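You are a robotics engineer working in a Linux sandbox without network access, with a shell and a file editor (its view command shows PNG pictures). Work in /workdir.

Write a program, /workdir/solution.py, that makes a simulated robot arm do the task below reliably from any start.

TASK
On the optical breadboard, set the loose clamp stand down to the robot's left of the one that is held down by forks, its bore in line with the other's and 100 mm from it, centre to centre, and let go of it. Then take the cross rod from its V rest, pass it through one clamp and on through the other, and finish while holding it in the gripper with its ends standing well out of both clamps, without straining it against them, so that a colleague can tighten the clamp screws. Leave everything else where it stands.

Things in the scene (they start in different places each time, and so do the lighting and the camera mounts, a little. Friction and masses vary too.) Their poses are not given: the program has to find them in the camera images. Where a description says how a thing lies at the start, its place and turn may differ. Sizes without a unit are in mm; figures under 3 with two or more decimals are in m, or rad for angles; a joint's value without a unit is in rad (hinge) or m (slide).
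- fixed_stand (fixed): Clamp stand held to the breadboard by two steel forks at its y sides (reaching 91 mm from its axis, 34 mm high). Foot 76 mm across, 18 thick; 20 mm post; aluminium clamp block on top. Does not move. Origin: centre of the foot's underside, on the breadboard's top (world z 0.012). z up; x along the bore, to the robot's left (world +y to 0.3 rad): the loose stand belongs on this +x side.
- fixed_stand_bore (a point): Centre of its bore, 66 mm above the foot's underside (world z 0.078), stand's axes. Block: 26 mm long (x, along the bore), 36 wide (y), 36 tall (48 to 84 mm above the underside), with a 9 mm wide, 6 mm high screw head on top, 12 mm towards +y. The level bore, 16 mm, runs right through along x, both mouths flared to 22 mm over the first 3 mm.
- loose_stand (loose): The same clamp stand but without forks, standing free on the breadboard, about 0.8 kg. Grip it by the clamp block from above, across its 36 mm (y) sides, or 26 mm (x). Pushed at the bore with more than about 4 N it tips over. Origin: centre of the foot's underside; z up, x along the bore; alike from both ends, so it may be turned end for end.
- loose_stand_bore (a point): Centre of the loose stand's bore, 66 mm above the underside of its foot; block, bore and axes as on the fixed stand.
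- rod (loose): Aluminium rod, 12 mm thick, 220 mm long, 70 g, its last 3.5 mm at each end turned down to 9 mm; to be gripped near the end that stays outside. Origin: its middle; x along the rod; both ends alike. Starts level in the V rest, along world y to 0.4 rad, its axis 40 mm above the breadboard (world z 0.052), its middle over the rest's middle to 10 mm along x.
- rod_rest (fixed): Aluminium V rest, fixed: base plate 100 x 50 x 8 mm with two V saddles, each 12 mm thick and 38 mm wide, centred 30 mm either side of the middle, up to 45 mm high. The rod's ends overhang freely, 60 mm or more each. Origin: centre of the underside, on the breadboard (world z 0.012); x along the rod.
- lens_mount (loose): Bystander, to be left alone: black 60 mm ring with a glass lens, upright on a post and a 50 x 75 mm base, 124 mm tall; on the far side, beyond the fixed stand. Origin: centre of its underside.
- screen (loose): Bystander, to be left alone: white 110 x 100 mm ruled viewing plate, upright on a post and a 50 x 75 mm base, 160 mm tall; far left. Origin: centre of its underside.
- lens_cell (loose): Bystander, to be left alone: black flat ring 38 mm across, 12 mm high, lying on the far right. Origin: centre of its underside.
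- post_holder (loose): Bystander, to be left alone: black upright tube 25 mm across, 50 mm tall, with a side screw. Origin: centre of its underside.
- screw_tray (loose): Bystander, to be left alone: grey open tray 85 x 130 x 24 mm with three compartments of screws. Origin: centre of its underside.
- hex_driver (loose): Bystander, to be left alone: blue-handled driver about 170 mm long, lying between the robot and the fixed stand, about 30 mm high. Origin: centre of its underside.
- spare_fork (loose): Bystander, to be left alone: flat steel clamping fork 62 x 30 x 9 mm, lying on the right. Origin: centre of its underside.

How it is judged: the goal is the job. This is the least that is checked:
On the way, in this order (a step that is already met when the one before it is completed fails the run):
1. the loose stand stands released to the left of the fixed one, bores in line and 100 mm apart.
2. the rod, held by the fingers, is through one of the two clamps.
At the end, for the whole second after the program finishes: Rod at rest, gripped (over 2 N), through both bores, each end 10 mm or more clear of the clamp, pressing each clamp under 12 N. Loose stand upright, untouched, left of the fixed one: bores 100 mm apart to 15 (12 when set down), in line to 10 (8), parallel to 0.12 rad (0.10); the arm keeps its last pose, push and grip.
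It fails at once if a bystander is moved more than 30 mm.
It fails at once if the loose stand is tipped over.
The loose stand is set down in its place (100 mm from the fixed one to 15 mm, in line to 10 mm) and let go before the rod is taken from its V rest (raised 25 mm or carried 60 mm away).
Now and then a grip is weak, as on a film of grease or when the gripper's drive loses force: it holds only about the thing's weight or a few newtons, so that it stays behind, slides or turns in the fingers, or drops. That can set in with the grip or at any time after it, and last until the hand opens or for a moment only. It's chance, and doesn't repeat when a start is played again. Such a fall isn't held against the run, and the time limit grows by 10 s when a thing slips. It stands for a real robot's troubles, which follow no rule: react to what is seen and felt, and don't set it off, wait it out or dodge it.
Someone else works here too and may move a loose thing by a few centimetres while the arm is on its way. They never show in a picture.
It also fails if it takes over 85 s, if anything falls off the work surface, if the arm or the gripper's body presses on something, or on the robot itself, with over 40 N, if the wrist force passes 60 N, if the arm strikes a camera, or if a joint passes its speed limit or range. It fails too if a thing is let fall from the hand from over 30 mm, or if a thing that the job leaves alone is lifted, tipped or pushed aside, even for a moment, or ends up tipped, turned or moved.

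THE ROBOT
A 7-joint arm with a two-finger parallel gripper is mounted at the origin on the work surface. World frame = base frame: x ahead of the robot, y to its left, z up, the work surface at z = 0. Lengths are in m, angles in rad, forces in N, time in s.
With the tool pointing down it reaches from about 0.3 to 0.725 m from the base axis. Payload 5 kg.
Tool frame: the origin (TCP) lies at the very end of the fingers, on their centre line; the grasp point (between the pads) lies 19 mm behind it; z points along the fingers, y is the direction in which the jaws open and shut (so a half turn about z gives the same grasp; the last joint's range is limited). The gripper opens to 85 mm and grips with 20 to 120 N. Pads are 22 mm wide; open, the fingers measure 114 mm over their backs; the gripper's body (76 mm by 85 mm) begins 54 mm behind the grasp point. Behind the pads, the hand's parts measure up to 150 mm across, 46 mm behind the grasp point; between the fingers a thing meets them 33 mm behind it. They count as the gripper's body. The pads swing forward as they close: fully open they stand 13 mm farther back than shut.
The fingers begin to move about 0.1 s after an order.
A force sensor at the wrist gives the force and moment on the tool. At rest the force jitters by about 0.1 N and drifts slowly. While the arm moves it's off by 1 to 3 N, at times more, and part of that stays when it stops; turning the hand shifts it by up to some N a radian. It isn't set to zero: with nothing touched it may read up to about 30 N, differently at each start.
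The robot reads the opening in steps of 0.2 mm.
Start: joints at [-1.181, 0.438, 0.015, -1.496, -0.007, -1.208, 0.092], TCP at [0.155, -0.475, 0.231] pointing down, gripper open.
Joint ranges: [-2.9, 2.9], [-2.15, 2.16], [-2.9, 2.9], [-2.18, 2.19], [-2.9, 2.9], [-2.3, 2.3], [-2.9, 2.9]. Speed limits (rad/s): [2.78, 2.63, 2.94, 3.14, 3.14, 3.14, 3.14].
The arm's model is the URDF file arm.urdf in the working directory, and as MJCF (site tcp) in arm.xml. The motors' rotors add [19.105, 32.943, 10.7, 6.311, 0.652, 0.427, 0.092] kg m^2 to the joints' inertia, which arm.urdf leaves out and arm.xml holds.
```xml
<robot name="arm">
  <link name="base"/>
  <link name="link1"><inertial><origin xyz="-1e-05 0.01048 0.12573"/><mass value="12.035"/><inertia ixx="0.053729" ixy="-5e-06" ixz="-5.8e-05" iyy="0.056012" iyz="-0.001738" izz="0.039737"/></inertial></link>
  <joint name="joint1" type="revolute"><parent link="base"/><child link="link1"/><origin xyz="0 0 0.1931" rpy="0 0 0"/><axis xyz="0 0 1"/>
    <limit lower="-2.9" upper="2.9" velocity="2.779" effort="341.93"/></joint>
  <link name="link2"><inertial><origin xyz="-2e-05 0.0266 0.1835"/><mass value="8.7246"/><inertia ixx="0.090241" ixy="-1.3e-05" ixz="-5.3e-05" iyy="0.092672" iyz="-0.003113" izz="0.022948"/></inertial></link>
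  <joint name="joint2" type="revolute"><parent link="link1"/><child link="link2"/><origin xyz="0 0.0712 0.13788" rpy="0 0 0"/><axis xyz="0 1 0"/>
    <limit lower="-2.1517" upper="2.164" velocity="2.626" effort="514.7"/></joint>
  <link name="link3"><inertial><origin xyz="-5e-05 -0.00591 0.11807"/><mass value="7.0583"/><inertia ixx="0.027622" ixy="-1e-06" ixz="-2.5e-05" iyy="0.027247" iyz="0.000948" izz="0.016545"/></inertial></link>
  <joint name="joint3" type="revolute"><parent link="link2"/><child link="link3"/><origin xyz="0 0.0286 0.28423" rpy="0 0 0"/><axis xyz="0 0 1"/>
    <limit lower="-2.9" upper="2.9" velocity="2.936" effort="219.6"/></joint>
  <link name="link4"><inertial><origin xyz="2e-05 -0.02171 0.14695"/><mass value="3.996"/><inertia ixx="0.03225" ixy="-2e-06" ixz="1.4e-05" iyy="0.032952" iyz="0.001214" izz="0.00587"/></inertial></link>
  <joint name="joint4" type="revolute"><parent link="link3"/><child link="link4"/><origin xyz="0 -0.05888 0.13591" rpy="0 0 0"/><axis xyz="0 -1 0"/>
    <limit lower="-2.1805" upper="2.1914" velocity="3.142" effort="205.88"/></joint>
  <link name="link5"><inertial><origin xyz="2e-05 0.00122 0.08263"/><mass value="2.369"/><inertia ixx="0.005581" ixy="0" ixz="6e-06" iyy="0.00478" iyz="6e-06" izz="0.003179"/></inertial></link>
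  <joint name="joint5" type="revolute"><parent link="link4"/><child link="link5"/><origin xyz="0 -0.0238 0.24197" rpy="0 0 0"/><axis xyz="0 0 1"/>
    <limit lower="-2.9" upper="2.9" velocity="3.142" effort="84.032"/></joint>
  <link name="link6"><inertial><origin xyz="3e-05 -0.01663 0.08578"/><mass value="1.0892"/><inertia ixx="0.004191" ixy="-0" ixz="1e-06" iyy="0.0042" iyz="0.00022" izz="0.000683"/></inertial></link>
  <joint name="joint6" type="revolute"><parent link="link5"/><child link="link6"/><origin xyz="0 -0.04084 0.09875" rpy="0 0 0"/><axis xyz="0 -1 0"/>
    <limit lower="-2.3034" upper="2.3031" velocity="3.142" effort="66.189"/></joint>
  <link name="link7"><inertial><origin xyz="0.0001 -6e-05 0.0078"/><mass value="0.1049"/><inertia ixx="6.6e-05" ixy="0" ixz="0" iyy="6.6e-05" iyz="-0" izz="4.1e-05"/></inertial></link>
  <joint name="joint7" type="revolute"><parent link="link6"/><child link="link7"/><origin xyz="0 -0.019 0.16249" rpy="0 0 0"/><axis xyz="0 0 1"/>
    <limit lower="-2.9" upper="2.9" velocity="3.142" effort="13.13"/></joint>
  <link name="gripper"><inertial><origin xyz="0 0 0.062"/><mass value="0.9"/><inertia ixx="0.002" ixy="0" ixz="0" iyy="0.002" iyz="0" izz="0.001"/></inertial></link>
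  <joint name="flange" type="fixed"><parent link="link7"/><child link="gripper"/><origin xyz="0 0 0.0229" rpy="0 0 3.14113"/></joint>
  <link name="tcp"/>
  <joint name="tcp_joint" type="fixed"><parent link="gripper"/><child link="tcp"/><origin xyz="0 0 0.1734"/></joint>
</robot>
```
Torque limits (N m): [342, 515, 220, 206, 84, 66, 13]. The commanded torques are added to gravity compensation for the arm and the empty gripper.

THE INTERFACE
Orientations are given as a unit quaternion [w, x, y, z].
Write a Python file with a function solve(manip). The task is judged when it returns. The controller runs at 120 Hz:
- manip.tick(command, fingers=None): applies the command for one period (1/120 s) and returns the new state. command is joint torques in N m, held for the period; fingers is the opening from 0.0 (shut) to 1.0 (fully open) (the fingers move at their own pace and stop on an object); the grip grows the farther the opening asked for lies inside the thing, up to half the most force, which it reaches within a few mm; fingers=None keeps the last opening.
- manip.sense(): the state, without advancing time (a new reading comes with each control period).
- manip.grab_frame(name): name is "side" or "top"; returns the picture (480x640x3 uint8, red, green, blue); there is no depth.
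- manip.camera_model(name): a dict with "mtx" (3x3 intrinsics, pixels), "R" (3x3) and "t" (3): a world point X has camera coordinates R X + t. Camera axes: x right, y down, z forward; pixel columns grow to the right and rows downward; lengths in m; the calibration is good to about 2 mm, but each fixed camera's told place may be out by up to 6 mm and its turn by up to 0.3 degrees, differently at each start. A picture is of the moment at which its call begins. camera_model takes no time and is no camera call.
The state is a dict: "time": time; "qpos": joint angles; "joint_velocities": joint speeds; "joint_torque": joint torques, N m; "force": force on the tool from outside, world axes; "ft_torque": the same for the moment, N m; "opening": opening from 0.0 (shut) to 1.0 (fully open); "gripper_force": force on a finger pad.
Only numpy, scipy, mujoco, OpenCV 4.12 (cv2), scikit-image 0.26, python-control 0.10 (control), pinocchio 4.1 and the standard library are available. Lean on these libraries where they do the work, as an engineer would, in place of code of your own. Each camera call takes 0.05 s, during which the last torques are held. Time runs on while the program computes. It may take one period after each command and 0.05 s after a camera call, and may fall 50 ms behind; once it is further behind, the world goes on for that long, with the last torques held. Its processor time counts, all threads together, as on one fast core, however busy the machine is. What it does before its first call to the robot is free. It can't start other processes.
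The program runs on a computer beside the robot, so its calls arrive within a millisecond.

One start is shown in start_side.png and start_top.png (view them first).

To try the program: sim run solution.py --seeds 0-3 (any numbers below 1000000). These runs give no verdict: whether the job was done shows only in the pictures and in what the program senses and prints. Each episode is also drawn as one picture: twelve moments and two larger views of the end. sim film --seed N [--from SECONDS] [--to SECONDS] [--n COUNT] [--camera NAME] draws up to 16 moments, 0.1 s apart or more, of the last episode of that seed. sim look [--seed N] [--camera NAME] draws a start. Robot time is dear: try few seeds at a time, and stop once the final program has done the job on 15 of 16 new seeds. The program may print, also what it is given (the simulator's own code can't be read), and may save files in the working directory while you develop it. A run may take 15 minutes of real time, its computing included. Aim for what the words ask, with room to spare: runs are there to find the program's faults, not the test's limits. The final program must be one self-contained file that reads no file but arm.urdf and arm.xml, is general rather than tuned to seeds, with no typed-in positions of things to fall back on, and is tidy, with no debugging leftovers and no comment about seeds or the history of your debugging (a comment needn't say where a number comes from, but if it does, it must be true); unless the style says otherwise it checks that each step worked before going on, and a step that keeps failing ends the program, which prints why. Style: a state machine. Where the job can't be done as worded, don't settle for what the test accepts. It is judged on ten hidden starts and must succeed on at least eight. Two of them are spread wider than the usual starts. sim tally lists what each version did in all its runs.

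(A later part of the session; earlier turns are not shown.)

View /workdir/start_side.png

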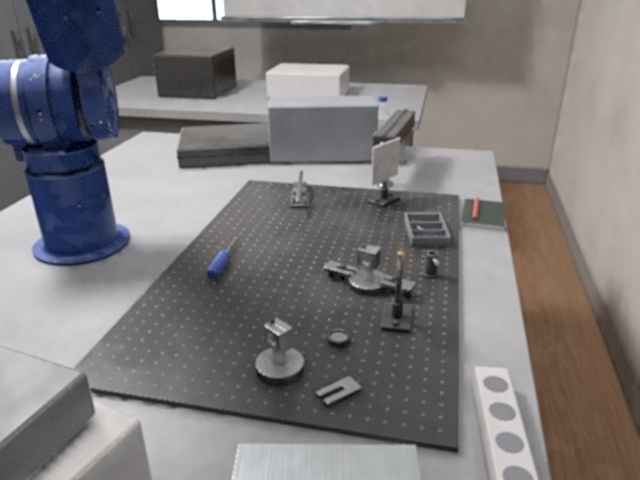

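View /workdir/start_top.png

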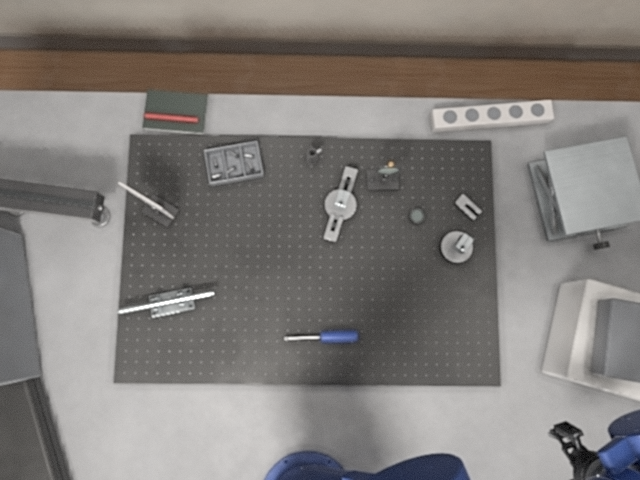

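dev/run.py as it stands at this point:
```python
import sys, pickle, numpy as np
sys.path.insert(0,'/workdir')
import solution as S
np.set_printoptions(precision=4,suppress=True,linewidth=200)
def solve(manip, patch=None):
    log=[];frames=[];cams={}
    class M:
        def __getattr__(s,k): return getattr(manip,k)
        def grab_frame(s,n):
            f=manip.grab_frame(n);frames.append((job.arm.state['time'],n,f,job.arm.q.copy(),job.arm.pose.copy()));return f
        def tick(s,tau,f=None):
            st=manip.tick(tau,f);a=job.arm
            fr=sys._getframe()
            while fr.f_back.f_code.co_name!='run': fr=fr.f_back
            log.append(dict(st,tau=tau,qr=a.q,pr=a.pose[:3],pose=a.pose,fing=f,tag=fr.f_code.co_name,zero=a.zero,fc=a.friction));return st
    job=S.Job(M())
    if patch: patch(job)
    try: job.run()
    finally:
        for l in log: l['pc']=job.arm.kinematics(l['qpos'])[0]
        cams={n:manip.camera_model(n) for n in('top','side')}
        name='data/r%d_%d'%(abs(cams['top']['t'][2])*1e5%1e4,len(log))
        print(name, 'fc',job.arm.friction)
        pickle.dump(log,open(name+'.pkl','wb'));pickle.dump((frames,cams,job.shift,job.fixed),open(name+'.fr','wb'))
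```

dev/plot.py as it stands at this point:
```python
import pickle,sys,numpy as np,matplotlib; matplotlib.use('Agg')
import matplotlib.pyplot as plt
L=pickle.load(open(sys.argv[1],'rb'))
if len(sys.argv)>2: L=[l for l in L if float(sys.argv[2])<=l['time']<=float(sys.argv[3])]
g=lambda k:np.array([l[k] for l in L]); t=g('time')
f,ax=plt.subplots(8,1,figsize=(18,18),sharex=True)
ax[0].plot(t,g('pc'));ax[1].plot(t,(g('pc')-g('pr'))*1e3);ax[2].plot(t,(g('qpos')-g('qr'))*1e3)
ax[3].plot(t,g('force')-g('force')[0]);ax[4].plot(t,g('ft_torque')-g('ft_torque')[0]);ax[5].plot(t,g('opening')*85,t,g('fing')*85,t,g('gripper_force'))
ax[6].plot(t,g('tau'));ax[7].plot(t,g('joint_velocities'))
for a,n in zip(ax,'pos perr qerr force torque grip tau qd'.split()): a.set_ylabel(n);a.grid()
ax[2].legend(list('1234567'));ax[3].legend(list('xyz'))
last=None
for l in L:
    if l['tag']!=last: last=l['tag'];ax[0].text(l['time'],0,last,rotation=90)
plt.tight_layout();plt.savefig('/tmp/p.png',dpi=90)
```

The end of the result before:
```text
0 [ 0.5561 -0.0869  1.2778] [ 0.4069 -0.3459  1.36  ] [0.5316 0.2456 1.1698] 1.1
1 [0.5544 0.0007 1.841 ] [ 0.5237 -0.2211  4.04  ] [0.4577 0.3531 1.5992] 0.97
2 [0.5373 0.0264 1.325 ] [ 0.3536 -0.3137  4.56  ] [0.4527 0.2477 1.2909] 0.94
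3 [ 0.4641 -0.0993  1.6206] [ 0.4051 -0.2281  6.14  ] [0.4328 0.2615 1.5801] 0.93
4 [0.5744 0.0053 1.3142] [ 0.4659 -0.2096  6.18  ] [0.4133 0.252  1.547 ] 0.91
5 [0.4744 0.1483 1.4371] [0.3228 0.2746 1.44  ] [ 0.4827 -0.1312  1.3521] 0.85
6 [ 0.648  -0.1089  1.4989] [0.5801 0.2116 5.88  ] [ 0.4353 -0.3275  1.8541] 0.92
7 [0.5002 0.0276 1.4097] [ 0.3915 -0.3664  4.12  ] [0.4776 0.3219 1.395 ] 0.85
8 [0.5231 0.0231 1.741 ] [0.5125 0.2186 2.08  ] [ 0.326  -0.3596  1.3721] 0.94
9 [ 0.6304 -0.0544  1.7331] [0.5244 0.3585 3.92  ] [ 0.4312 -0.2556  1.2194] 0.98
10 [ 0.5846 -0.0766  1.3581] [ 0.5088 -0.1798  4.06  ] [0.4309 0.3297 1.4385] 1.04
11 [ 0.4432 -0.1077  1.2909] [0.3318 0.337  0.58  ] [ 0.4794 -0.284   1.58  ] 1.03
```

```bash
cd /workdir; time sim run dev/run.py --seeds 0-1
```

```text
seed 0: ran (38.19 s, 0.37 s of it while the program computed)
  peaks (forces smoothed over 0.04 s; joint_speed as a share of its limit): {'wrist_N': 11.88, 'joint_speed': 0.73}
  printed:
      0.0 s  survey
        [ 0.5562 -0.087   1.2774] [ 0.4069 -0.3459  1.38  ] [0.5316 0.2456 1.1697]
      0.1 s  touch_fixed_stand
       coarse [ 0.5556 -0.089   0.063 ]
       coarse [ 0.5516 -0.0878  0.063 ]
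       fine [ 0.5518 -0.0878  0.063 ] 0.005187946479993855 0.04104484777517564
       shift [-0.0044 -0.0008  0.    ]
     10.4 s  locate_stand
       stand [ 0.4025 -0.3467  1.36  ] [-0.391   0.0681  0.0826]
     11.1 s  grip_stand
       likeness 0.9978290782575865
       lifted [ 0.357  -0.3452 -9.3028 -0.0023 -0.012  -0.0009] 0.035068969555035134 60.74002951383591 [0.     0.0001 0.0122]
     15.7 s  carry_stand
     17.7 s  set_stand_down
       landed [0.5807 0.0079 0.0632] [-1.4487  1.4207 11.2445  0.1661  0.2486  0.0036]
     20.1 s  locate_stand
       stand [0.5804 0.0074 1.3   ] [-0.0005  0.0002  0.0226]
     21.6 s  locate_rod
       rod [0.5274 0.2452 1.1695] [0.5272 0.2447 1.1697]
     22.7 s  grip_rod
       gripped [ 0.865  -0.52    0.854  -0.0631 -0.1734 -0.061 ] 0.009592857142857143 58.60008001327515 [ 0. -0.  0.]
       lifted [-0.0926 -0.151  -0.6997 -0.0559  0.0263 -0.0014] 0.06170885883969823 58.51038336753845
     27.1 s  carry_rod
     29.2 s  gauge_rod
       droop -0.0005067476606424037
     31.1 s  insert_rod
     36.3 s  check_result
       end [-0.0911  0.0917 -0.3712  0.0059  0.0061  0.0007]
       out 0.042 0.84877324
    Done: the rod is held through both clamps.
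    data/r9208_4293 fc [18.8024 38.5675 20.     12.5245  4.4121  5.0885  0.888 ]
seed 1: ran (37.43 s, 0.37 s of it while the program computed)
  peaks (forces smoothed over 0.04 s; joint_speed as a share of its limit): {'wrist_N': 10.84, 'joint_speed': 0.73}
  printed:
      0.0 s  survey
        [0.5544 0.0007 1.8407] [ 0.5237 -0.221   4.04  ] [0.4577 0.3531 1.5993]
      0.1 s  touch_fixed_stand
       coarse [ 0.5571 -0.009   0.063 ]
       coarse [ 0.5589 -0.0085  0.063 ]
       fine [ 0.5591 -0.0084  0.063 ] 0.005237213858912947 0.04104484777517564
       shift [ 0.0046 -0.0092  0.    ]
     10.0 s  locate_stand
       stand [ 0.5283 -0.2302  4.    ] [-0.3055  0.0888 -0.9823]
     10.7 s  grip_stand
       likeness 0.9920879010164165
       lifted [-0.4567  0.1465 -8.0228  0.0031 -0.0008  0.006 ] 0.035068969555035134 60.129020917229354 [-0.      0.0001  0.0123]
     15.2 s  carry_stand
     17.0 s  set_stand_down
       landed [0.5324 0.088  0.0633] [-2.1731  0.668  10.92    0.1232  0.2923  0.0003]
     19.3 s  locate_stand
       stand [0.5321 0.0871 4.98  ] [-0.0007  0.0005 -0.0023]
     20.8 s  locate_rod
       rod [0.4623 0.3439 1.5994] [0.4623 0.3439 1.5993]
     22.0 s  grip_rod
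       gripped [ 1.8866  0.1447  1.0215  0.0588 -0.3418 -0.0957] 0.009592857142857143 58.48655819892883 [0.0001 0.0001 0.    ]
       lifted [ 0.1731  0.1855 -0.8751 -0.0697 -0.001  -0.0004] 0.0697408752594434 58.45796048641205
     26.2 s  carry_rod
     28.4 s  gauge_rod
       droop -0.0008548220246784588
     30.3 s  insert_rod
     35.5 s  check_result
       end [ 0.0407 -0.1394  0.1722  0.0083 -0.0005  0.0017]
       out 0.0455 0.800223
    Done: the rod is held through both clamps.
    data/r1107_4202 fc [18.1215 41.2448 20.     12.5647  4.5191  5.3029  0.9054]
seed 0 drawn, picture: /workdir/pics/film_15_0.png
seed 1 drawn, picture: /workdir/pics/film_15_1.png
2 run

real	2m25.945s
user	0m0.087s
sys	0m0.021s
```

```bash
cd /workdir; python dev/plot.py data/r1107_4202.pkl
```

View /tmp/p.png

View /workdir/pics/film_15_1.png

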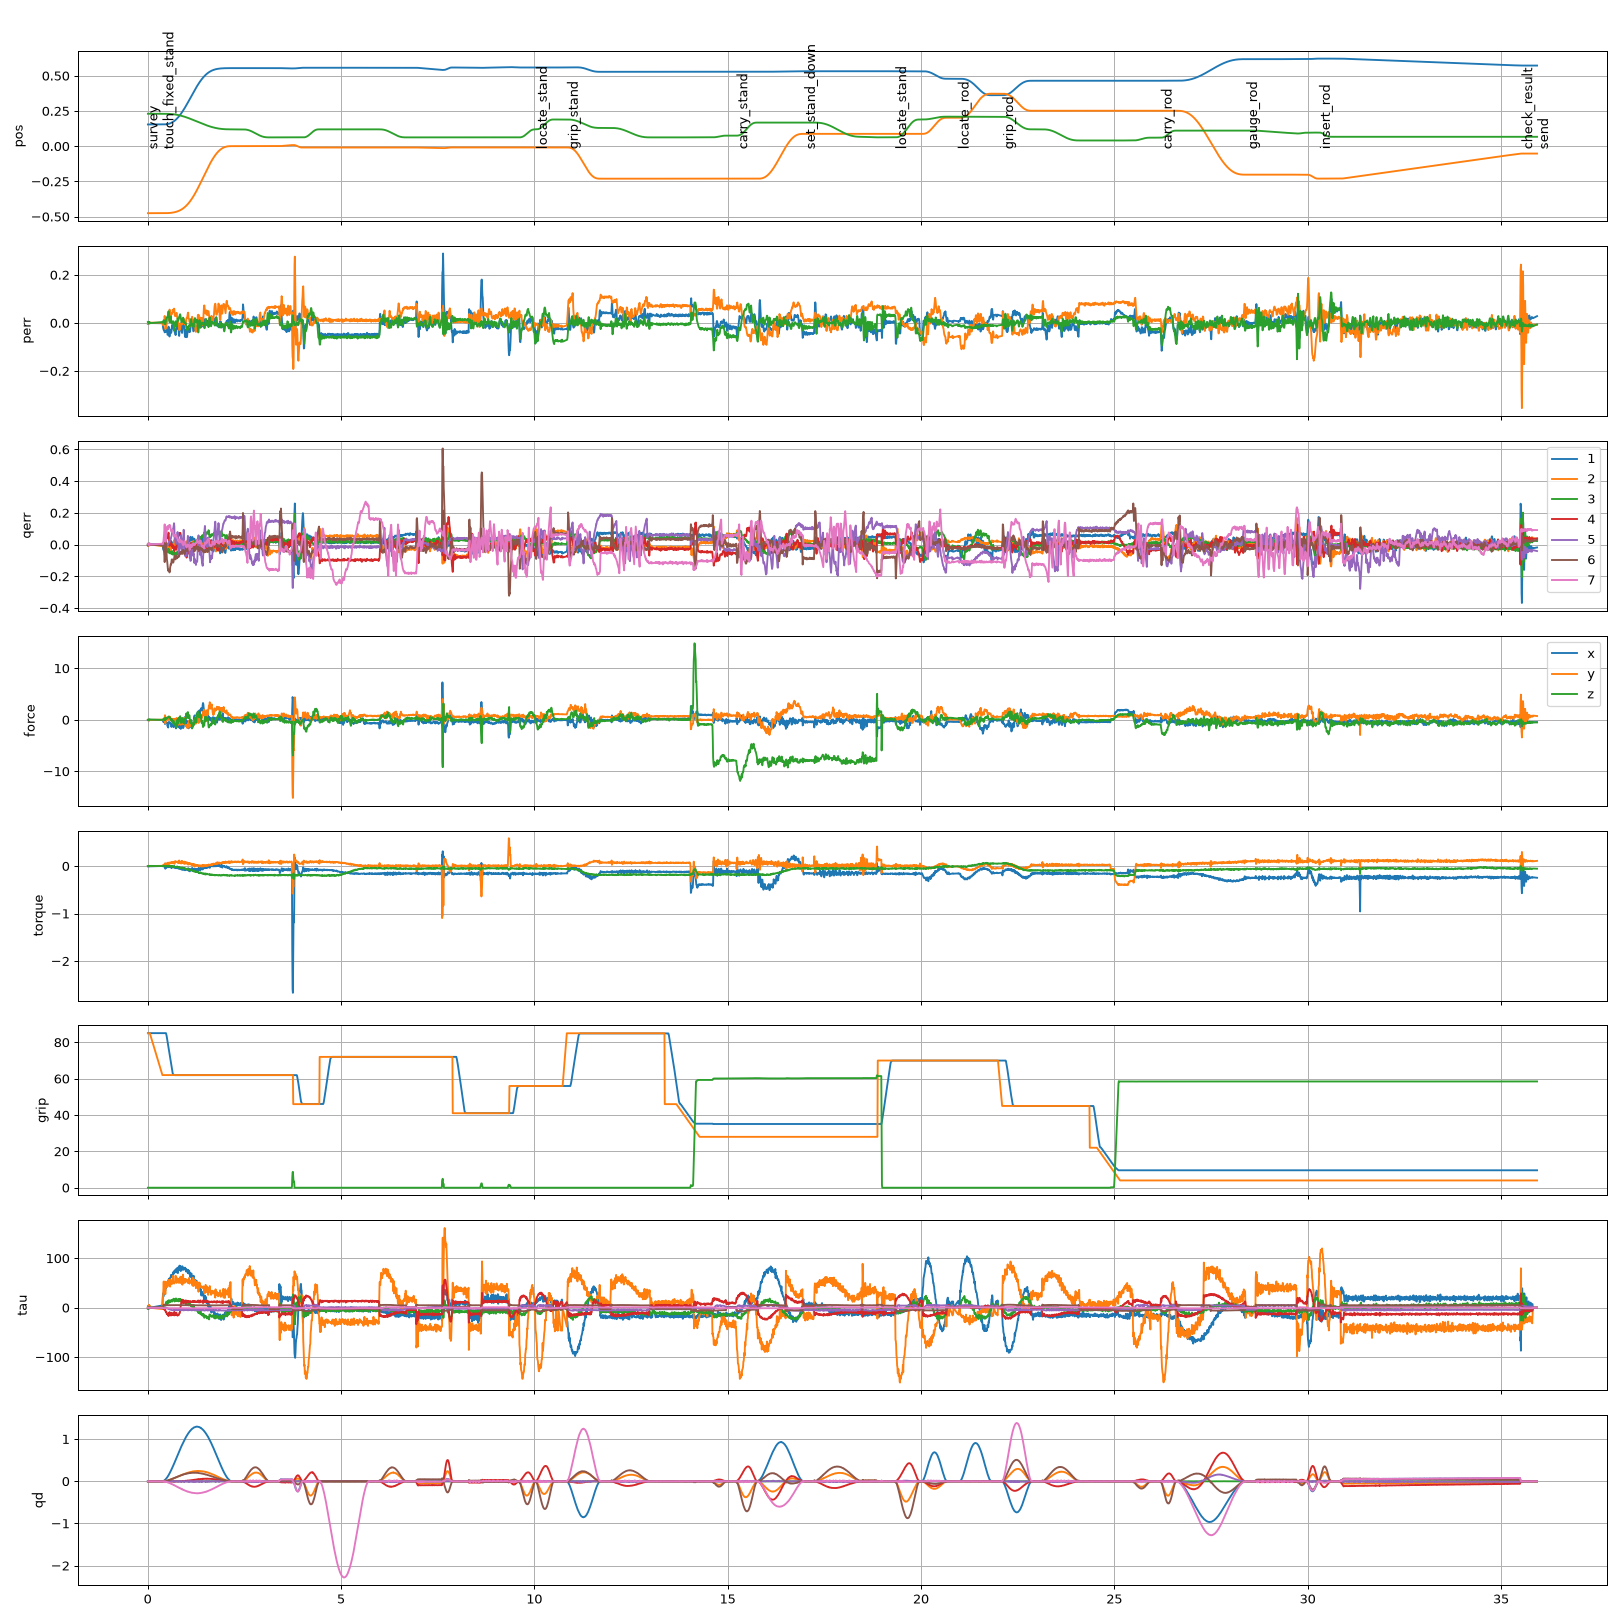

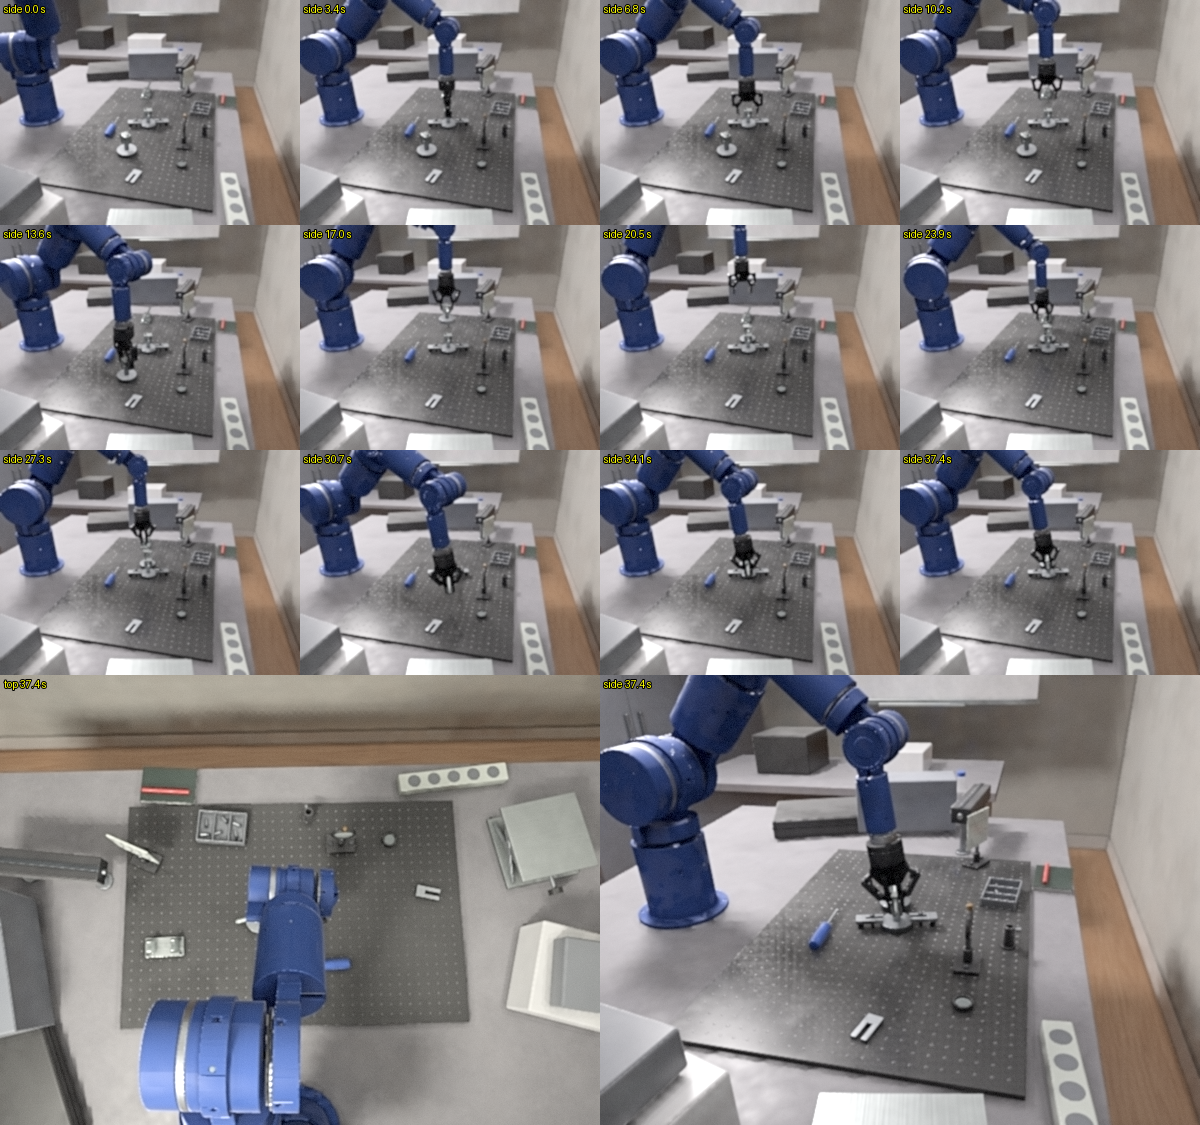

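```bash
cd /workdir; python - <<'E'
import pickle,numpy as np
np.set_printoptions(precision=3,suppress=True,linewidth=200)
for f in('r1107_4202','r9208_4293'):
    L=[l for l in pickle.load(open(f'data/{f}.pkl','rb')) if l['tag']=='insert_rod']
    W=np.array([np.r_[l['force'],l['ft_torque']]-l['zero'] for l in L])
    for k in np.where(np.abs(W[:,3:]).max(1)>0.12)[0]:
        if k>120: print(f,L[k]['time'],np.linalg.norm(L[k]['pc']-L[120]['pc']).round(4),W[k])
E
time sim run dev/run.py --seeds 2-7
```

```text
r1107_4202 31.35 0.0023 [ 0.368 -1.505  0.117 -0.304 -0.078 -0.044]
r1107_4202 31.3583 0.0026 [ 1.129 -3.78   0.356 -0.71  -0.203 -0.108]
r1107_4202 35.5083 0.1686 [-1.008  2.751  0.353  0.248  0.107  0.053]
r1107_4202 35.5167 0.1686 [-0.085  4.062  0.47   0.351  0.02   0.056]
r9208_4293 36.2917 0.1686 [ 0.761  3.127 -0.604  0.244 -0.065  0.006]
r9208_4293 36.3 0.1686 [ 1.336  4.378 -0.525  0.343 -0.098  0.016]
seed 2: ran (38.31 s, 0.38 s of it while the program computed)
  peaks (forces smoothed over 0.04 s; joint_speed as a share of its limit): {'wrist_N': 10.41, 'joint_speed': 0.73}; upsets: ['loose_stand was moved 19 mm at 1.2 s']
  printed:
      0.0 s  survey
        [0.5373 0.0264 1.3248] [ 0.3536 -0.3137  4.56  ] [0.4525 0.2472 1.2905]
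      0.1 s  touch_fixed_stand
       coarse [0.5367 0.0237 0.063 ]
       coarse [0.5301 0.0254 0.063 ]
       fine [0.5303 0.0253 0.063 ] 0.00520707845560599 0.04104484777517564
       shift [-0.007  -0.0011  0.    ]
     10.7 s  locate_stand
       stand [ 0.3634 -0.3236  4.56  ] [-0.479   0.0769  0.0936]
     11.4 s  grip_stand
       likeness 0.9887597449039647
       lifted [-0.4788  0.505  -7.2488 -0.009  -0.0069  0.0057] 0.035068969555035134 60.445068553090096 [-0.      0.      0.0122]
     16.1 s  carry_stand
     18.5 s  set_stand_down
       landed [0.5547 0.1224 0.0633] [-2.1531  0.6288 13.2402  0.0868  0.2944 -0.0028]
     20.9 s  locate_stand
       stand [0.5544 0.1231 4.46  ] [ 0.0007  0.0004 -0.0064]
     22.4 s  locate_rod
       rod [0.4457 0.2466 1.2914] [0.4455 0.2462 1.2905]
     23.4 s  grip_rod
       gripped [-0.7106  0.058   0.6853  0.0548  0.1234  0.0289] 0.009592857142857143 58.56633245944977 [-0.  0.  0.]
       lifted [-0.0756  0.011  -1.3127 -0.061   0.0258 -0.    ] 0.06575577766445825 58.511624336242676
     27.6 s  carry_rod
     29.3 s  gauge_rod
       droop -0.0005342056061380107
     31.2 s  insert_rod
     36.4 s  check_result
       end [-0.2457 -0.218  -0.047   0.009  -0.0033 -0.0055]
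       out 0.0455 0.96110564
    Done: the rod is held through both clamps.
    data/r1657_4306 fc [18.5044 39.3179 20.     13.2907  4.4597  5.2202  0.8894]
seed 3: ran (45.19 s, 0.3 s of it while the program computed)
  peaks (forces smoothed over 0.04 s; joint_speed as a share of its limit): {'wrist_N': 11.51, 'joint_speed': 0.99}; upsets: ['loose_stand was moved 25 mm at 0.9 s']
  printed:
      0.0 s  survey
        [ 0.4641 -0.0993  1.6211] [ 0.4051 -0.2281  6.14  ] [0.4328 0.262  1.5799]
      0.1 s  touch_fixed_stand
       coarse [ 0.4639 -0.0951  0.063 ]
       coarse [ 0.463  -0.0952  0.063 ]
       fine [ 0.4632 -0.0952  0.063 ] 0.005224889725572184 0.04104484777517564
       shift [-0.0009  0.0041  0.    ]
     10.3 s  locate_stand
       stand [ 0.3916 -0.2023  6.1   ] [-0.2034  0.0769  1.3373]
     11.4 s  grip_stand
       likeness 0.991176913398057
       lifted [ 0.4038 -0.0652 -1.2695  0.0637 -0.0552  0.0142] 0.03522622950819672 31.289483606815338 [-0.      0.      0.0122]
             the grip on the loose stand is weak
     16.3 s  set_stand_down
       landed [ 0.3916 -0.2023  0.0667] [ 0.1935 -0.6563  3.4571 -0.1325 -0.0868 -0.0109]
     17.3 s  locate_stand
       stand [ 0.3916 -0.2021  6.12  ] [-0.2032  0.0769  1.3573]
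     18.7 s  grip_stand
       likeness 0.9884356701108232
       lifted [ 0.1739  0.0369 -8.7218 -0.0012 -0.0007  0.0011] 0.035068969555035134 60.52922012284398 [-0.      0.      0.0122]
     23.0 s  carry_stand
     24.6 s  set_stand_down
       landed [0.4582 0.0047 0.0632] [-2.072   1.3947 19.1459  0.1728  0.4785 -0.0077]
     27.0 s  locate_stand
       stand [0.4585 0.0051 4.76  ] [ 0.0004 -0.0003 -0.0027]
     28.5 s  locate_rod
       rod [0.4319 0.2661 1.5802] [0.4319 0.2661 1.5799]
     29.7 s  grip_rod
       gripped [-1.9379 -0.0149  1.2462  0.0232  0.3619  0.1123] 0.009592857142857143 58.51047992706299 [-0.0001 -0.     -0.    ]
       lifted [-0.1343 -0.1677 -0.843  -0.08    0.0015 -0.0005] 0.07993428954723081 58.44912886619568
     34.1 s  carry_rod
     36.3 s  gauge_rod
       droop -0.0005315897273117653
     38.1 s  insert_rod
     43.4 s  check_result
       end [ 0.1027  0.3298 -0.1865  0.012  -0.0066 -0.0035]
       out 0.0405 0.70675
    Done: the rod is held through both clamps.
    data/r3231_5117 fc [18.3463 41.1474 20.     12.6179  4.4793  5.2244  0.8858]
seed 4: ran (34.02 s, 0.3 s of it while the program computed)
  peaks (forces smoothed over 0.04 s; joint_speed as a share of its limit): {'wrist_N': 9.95, 'joint_speed': 0.73}
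  printed:
      0.0 s  survey
        [0.5744 0.0054 1.3146] [ 0.4658 -0.2095  6.18  ] [0.4133 0.252  1.5473]
      0.1 s  touch_fixed_stand
       coarse [0.5749 0.0073 0.063 ]
       coarse [0.579  0.0062 0.063 ]
       fine [0.5792 0.0062 0.063 ] 0.005177879098155448 0.04104484777517564
       shift [0.0048 0.0008 0.    ]
     10.4 s  locate_stand
       stand [ 0.4707 -0.2087  6.18  ] [-0.3354  0.0505 -1.4178]
     11.2 s  grip_stand
       likeness 0.9963383015894137
       lifted [-0.6362 -0.4029 -7.3257 -0.0104  0.0228 -0.0004] 0.035068969555035134 60.52443712949753 [-0.      0.      0.0122]
     16.5 s  carry_stand
     18.3 s  set_stand_down
       landed [0.6045 0.103  0.0632] [-2.8775  1.3201 12.978   0.1666  0.3915 -0.0033]
     20.7 s  locate_stand
       stand [0.6051 0.1032 1.28  ] [ 0.0004 -0.0004 -0.0346]
     22.2 s  locate_rod
       rod [0.4182 0.2533 1.5464] [0.4181 0.2528 1.5473]
     23.4 s  grip_rod
       gripped [-1.9077 -0.0162  1.1879  0.0325  0.3434  0.0994] 0.009592857142857143 58.52154493331909 [-0.0001  0.     -0.    ]
       lifted [-0.1946 -0.2196 -0.7334 -0.0634  0.0074 -0.0018] 0.06355635968509556 58.45569670200348
     27.8 s  carry_rod
     29.6 s  gauge_rod
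       droop -0.0008638575948674565
     31.4 s  insert_rod
    Stopped in insert_rod: blocked.
    data/r1348_3812 fc [18.7033 40.6371 20.     12.8296  4.4011  5.2126  0.8831]
seed 5: ran (36.17 s, 0.38 s of it while the program computed)
  peaks (forces smoothed over 0.04 s; joint_speed as a share of its limit): {'wrist_N': 12.9, 'joint_speed': 0.73}
  printed:
      0.0 s  survey
        [0.4744 0.1483 1.4371] [0.3228 0.2746 1.44  ] [ 0.4827 -0.1312  1.352 ]
      0.1 s  touch_fixed_stand
       coarse [0.4744 0.1486 0.063 ]
       coarse [0.4744 0.1486 0.063 ]
       fine [0.4746 0.1486 0.063 ] 0.005170894028047994 0.04104484777517564
       shift [0.0003 0.0003 0.    ]
     10.8 s  locate_stand
       stand [0.323 0.275 1.44 ] [0.0051 0.1671 0.0029]
     12.2 s  grip_stand
       likeness 0.9940230750577965
       lifted [ 0.0571 -0.361  -8.1694 -0.0153  0.0055 -0.0122] 0.03522622950819672 59.99895327908004 [-0.     -0.0001  0.0123]
     16.4 s  carry_stand
     17.6 s  set_stand_down
       landed [0.488  0.2478 0.0633] [-2.842   0.5469 18.7044  0.0409  0.6264 -0.015 ]
     19.4 s  locate_stand
       stand [0.4876 0.2466 1.42  ] [-0.0011  0.0002 -0.0171]
     20.8 s  locate_rod
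       rod [ 0.4826 -0.1303  1.3548] [ 0.4829 -0.1309  1.352 ]
     21.1 s  grip_rod
       gripped [ 2.2127 -0.6248  1.2164 -0.0861 -0.4088 -0.114 ] 0.009592857142857143 58.46822440624237 [0.0001 0.     0.    ]
       lifted [-0.0114  0.5236 -0.6131 -0.0288  0.0148  0.02  ] 0.03134356000288523 58.454750776290894
     26.0 s  carry_rod
     27.1 s  gauge_rod
       droop -0.0006826893989091143
     29.0 s  insert_rod
     34.3 s  check_result
       end [ 0.1321  0.1157 -0.1879  0.0067 -0.0043 -0.0084]
       out 0.0 0.25362006
    Done: the rod is held through both clamps.
    data/r744_4049 fc [18.6933 39.4031 20.     13.0529  4.4832  5.2163  0.8892]
seed 6: ran (36.08 s, 0.3 s of it while the program computed)
  peaks (forces smoothed over 0.04 s; joint_speed as a share of its limit): {'wrist_N': 11.65, 'joint_speed': 0.73}
  printed:
      0.0 s  survey
        [ 0.648  -0.1089  1.4992] [0.58   0.2115 5.88  ] [ 0.4352 -0.3275  1.8537]
      0.1 s  touch_fixed_stand
       coarse [ 0.6481 -0.1067  0.063 ]
       coarse [ 0.6495 -0.1068  0.063 ]
       fine [ 0.6497 -0.1068  0.063 ] 0.0051687024553455614 0.04104484777517564
       shift [0.0017 0.0021 0.    ]
     10.4 s  locate_stand
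       stand [0.5818 0.2136 5.88  ] [0.2147 0.0906 1.2393]
     11.1 s  grip_stand
       likeness 0.9252979734672172
       lifted [-0.1109  0.4027 -8.767   0.0154  0.0092 -0.0156] 0.035068969555035134 60.70966511964798 [-0.     -0.      0.0122]
     15.8 s  carry_stand
     17.2 s  set_stand_down
       landed [ 0.6569 -0.007   0.0632] [-1.0682  0.9594  9.9107  0.174   0.1435  0.0028]
     19.0 s  locate_stand
       stand [ 0.6563 -0.0077  4.68  ] [-0.0007  0.0005  0.0393]
     20.7 s  locate_rod
       rod [ 0.4369 -0.3254  1.8543] [ 0.437  -0.3254  1.8537]
     21.0 s  grip_rod
       gripped [ 0.4239 -0.0166  0.9032  0.0222 -0.0667 -0.0186] 0.009592857142857143 58.56628954410553 [0.0001 0.     0.    ]
       lifted [ 0.3209  0.2191 -0.8243 -0.0472 -0.0347 -0.0127] 0.05501324424928056 58.493696451187134
     25.9 s  carry_rod
     27.1 s  gauge_rod
       droop 2.0816945031282286e-05
     29.0 s  insert_rod
     34.2 s  check_result
       end [ 0.4683  0.1255 -0.2156  0.0004 -0.0204 -0.0101]
       out 0.0465 0.4257374
    Done: the rod is held through both clamps.
    data/r1232_4048 fc [18.5865 41.6771 20.     12.6114  4.5323  5.3768  0.9059]
seed 7: ran (38.53 s, 0.32 s of it while the program computed)
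  peaks (forces smoothed over 0.04 s; joint_speed as a share of its limit): {'wrist_N': 11.45, 'joint_speed': 0.73}
  printed:
      0.0 s  survey
        [0.5003 0.0276 1.4098] [ 0.3916 -0.3664  4.12  ] [0.4776 0.3219 1.3948]
      0.1 s  touch_fixed_stand
       coarse [0.5007 0.0301 0.063 ]
       coarse [0.5011 0.03   0.063 ]
       fine [0.5013 0.03   0.063 ] 0.0051776793276937984 0.04104484777517564
       shift [0.0011 0.0024 0.    ]
     10.5 s  locate_stand
       stand [ 0.3927 -0.3639  4.12  ] [-0.5063  0.0441 -0.4314]
     11.2 s  grip_stand
       likeness 0.9936758227307799
       lifted [-0.0247  0.0168 -8.4291  0.0133 -0.0092  0.0006] 0.035068969555035134 60.390852335840464 [0.     0.     0.0122]
     16.0 s  carry_stand
     18.4 s  set_stand_down
       landed [0.5174 0.1288 0.0633] [-1.1802  0.3692 15.0072  0.0627  0.4517  0.0088]
     20.8 s  locate_stand
       stand [0.5171 0.1273 4.56  ] [-0.0014 -0.      0.0086]
     22.2 s  locate_rod
       rod [0.4787 0.3242 1.3947] [0.4787 0.3243 1.3948]
     23.4 s  grip_rod
       gripped [-1.6279  0.3113  0.7389  0.0593  0.296   0.0973] 0.009592857142857143 58.48039269447327 [-0.0001  0.0001 -0.    ]
       lifted [ 0.145  -0.1055 -1.46   -0.0666  0.0032 -0.0003] 0.06617844586745926 58.46920967102051
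     27.6 s  carry_rod
     29.5 s  gauge_rod
       droop -0.001005199978930088
     31.4 s  insert_rod
     36.6 s  check_result
       end [-0.0402 -0.0188 -0.0523  0.0049  0.0018  0.0037]
       out 0.0445 0.307453
    Done: the rod is held through both clamps.
    data/r9376_4340 fc [18.8386 39.1553 20.     12.9767  4.4641  5.0091  0.8875]
seed 2 drawn, picture: /workdir/pics/film_21_2.png
seed 3 drawn, picture: /workdir/pics/film_21_3.png
seed 4 drawn, picture: /workdir/pics/film_21_4.png
seed 5 drawn, picture: /workdir/pics/film_21_5.png
seed 6 drawn, picture: /workdir/pics/film_21_6.png
seed 7 drawn, picture: /workdir/pics/film_21_7.png
6 run

real	3m47.954s
user	0m0.082s
sys	0m0.020s
```

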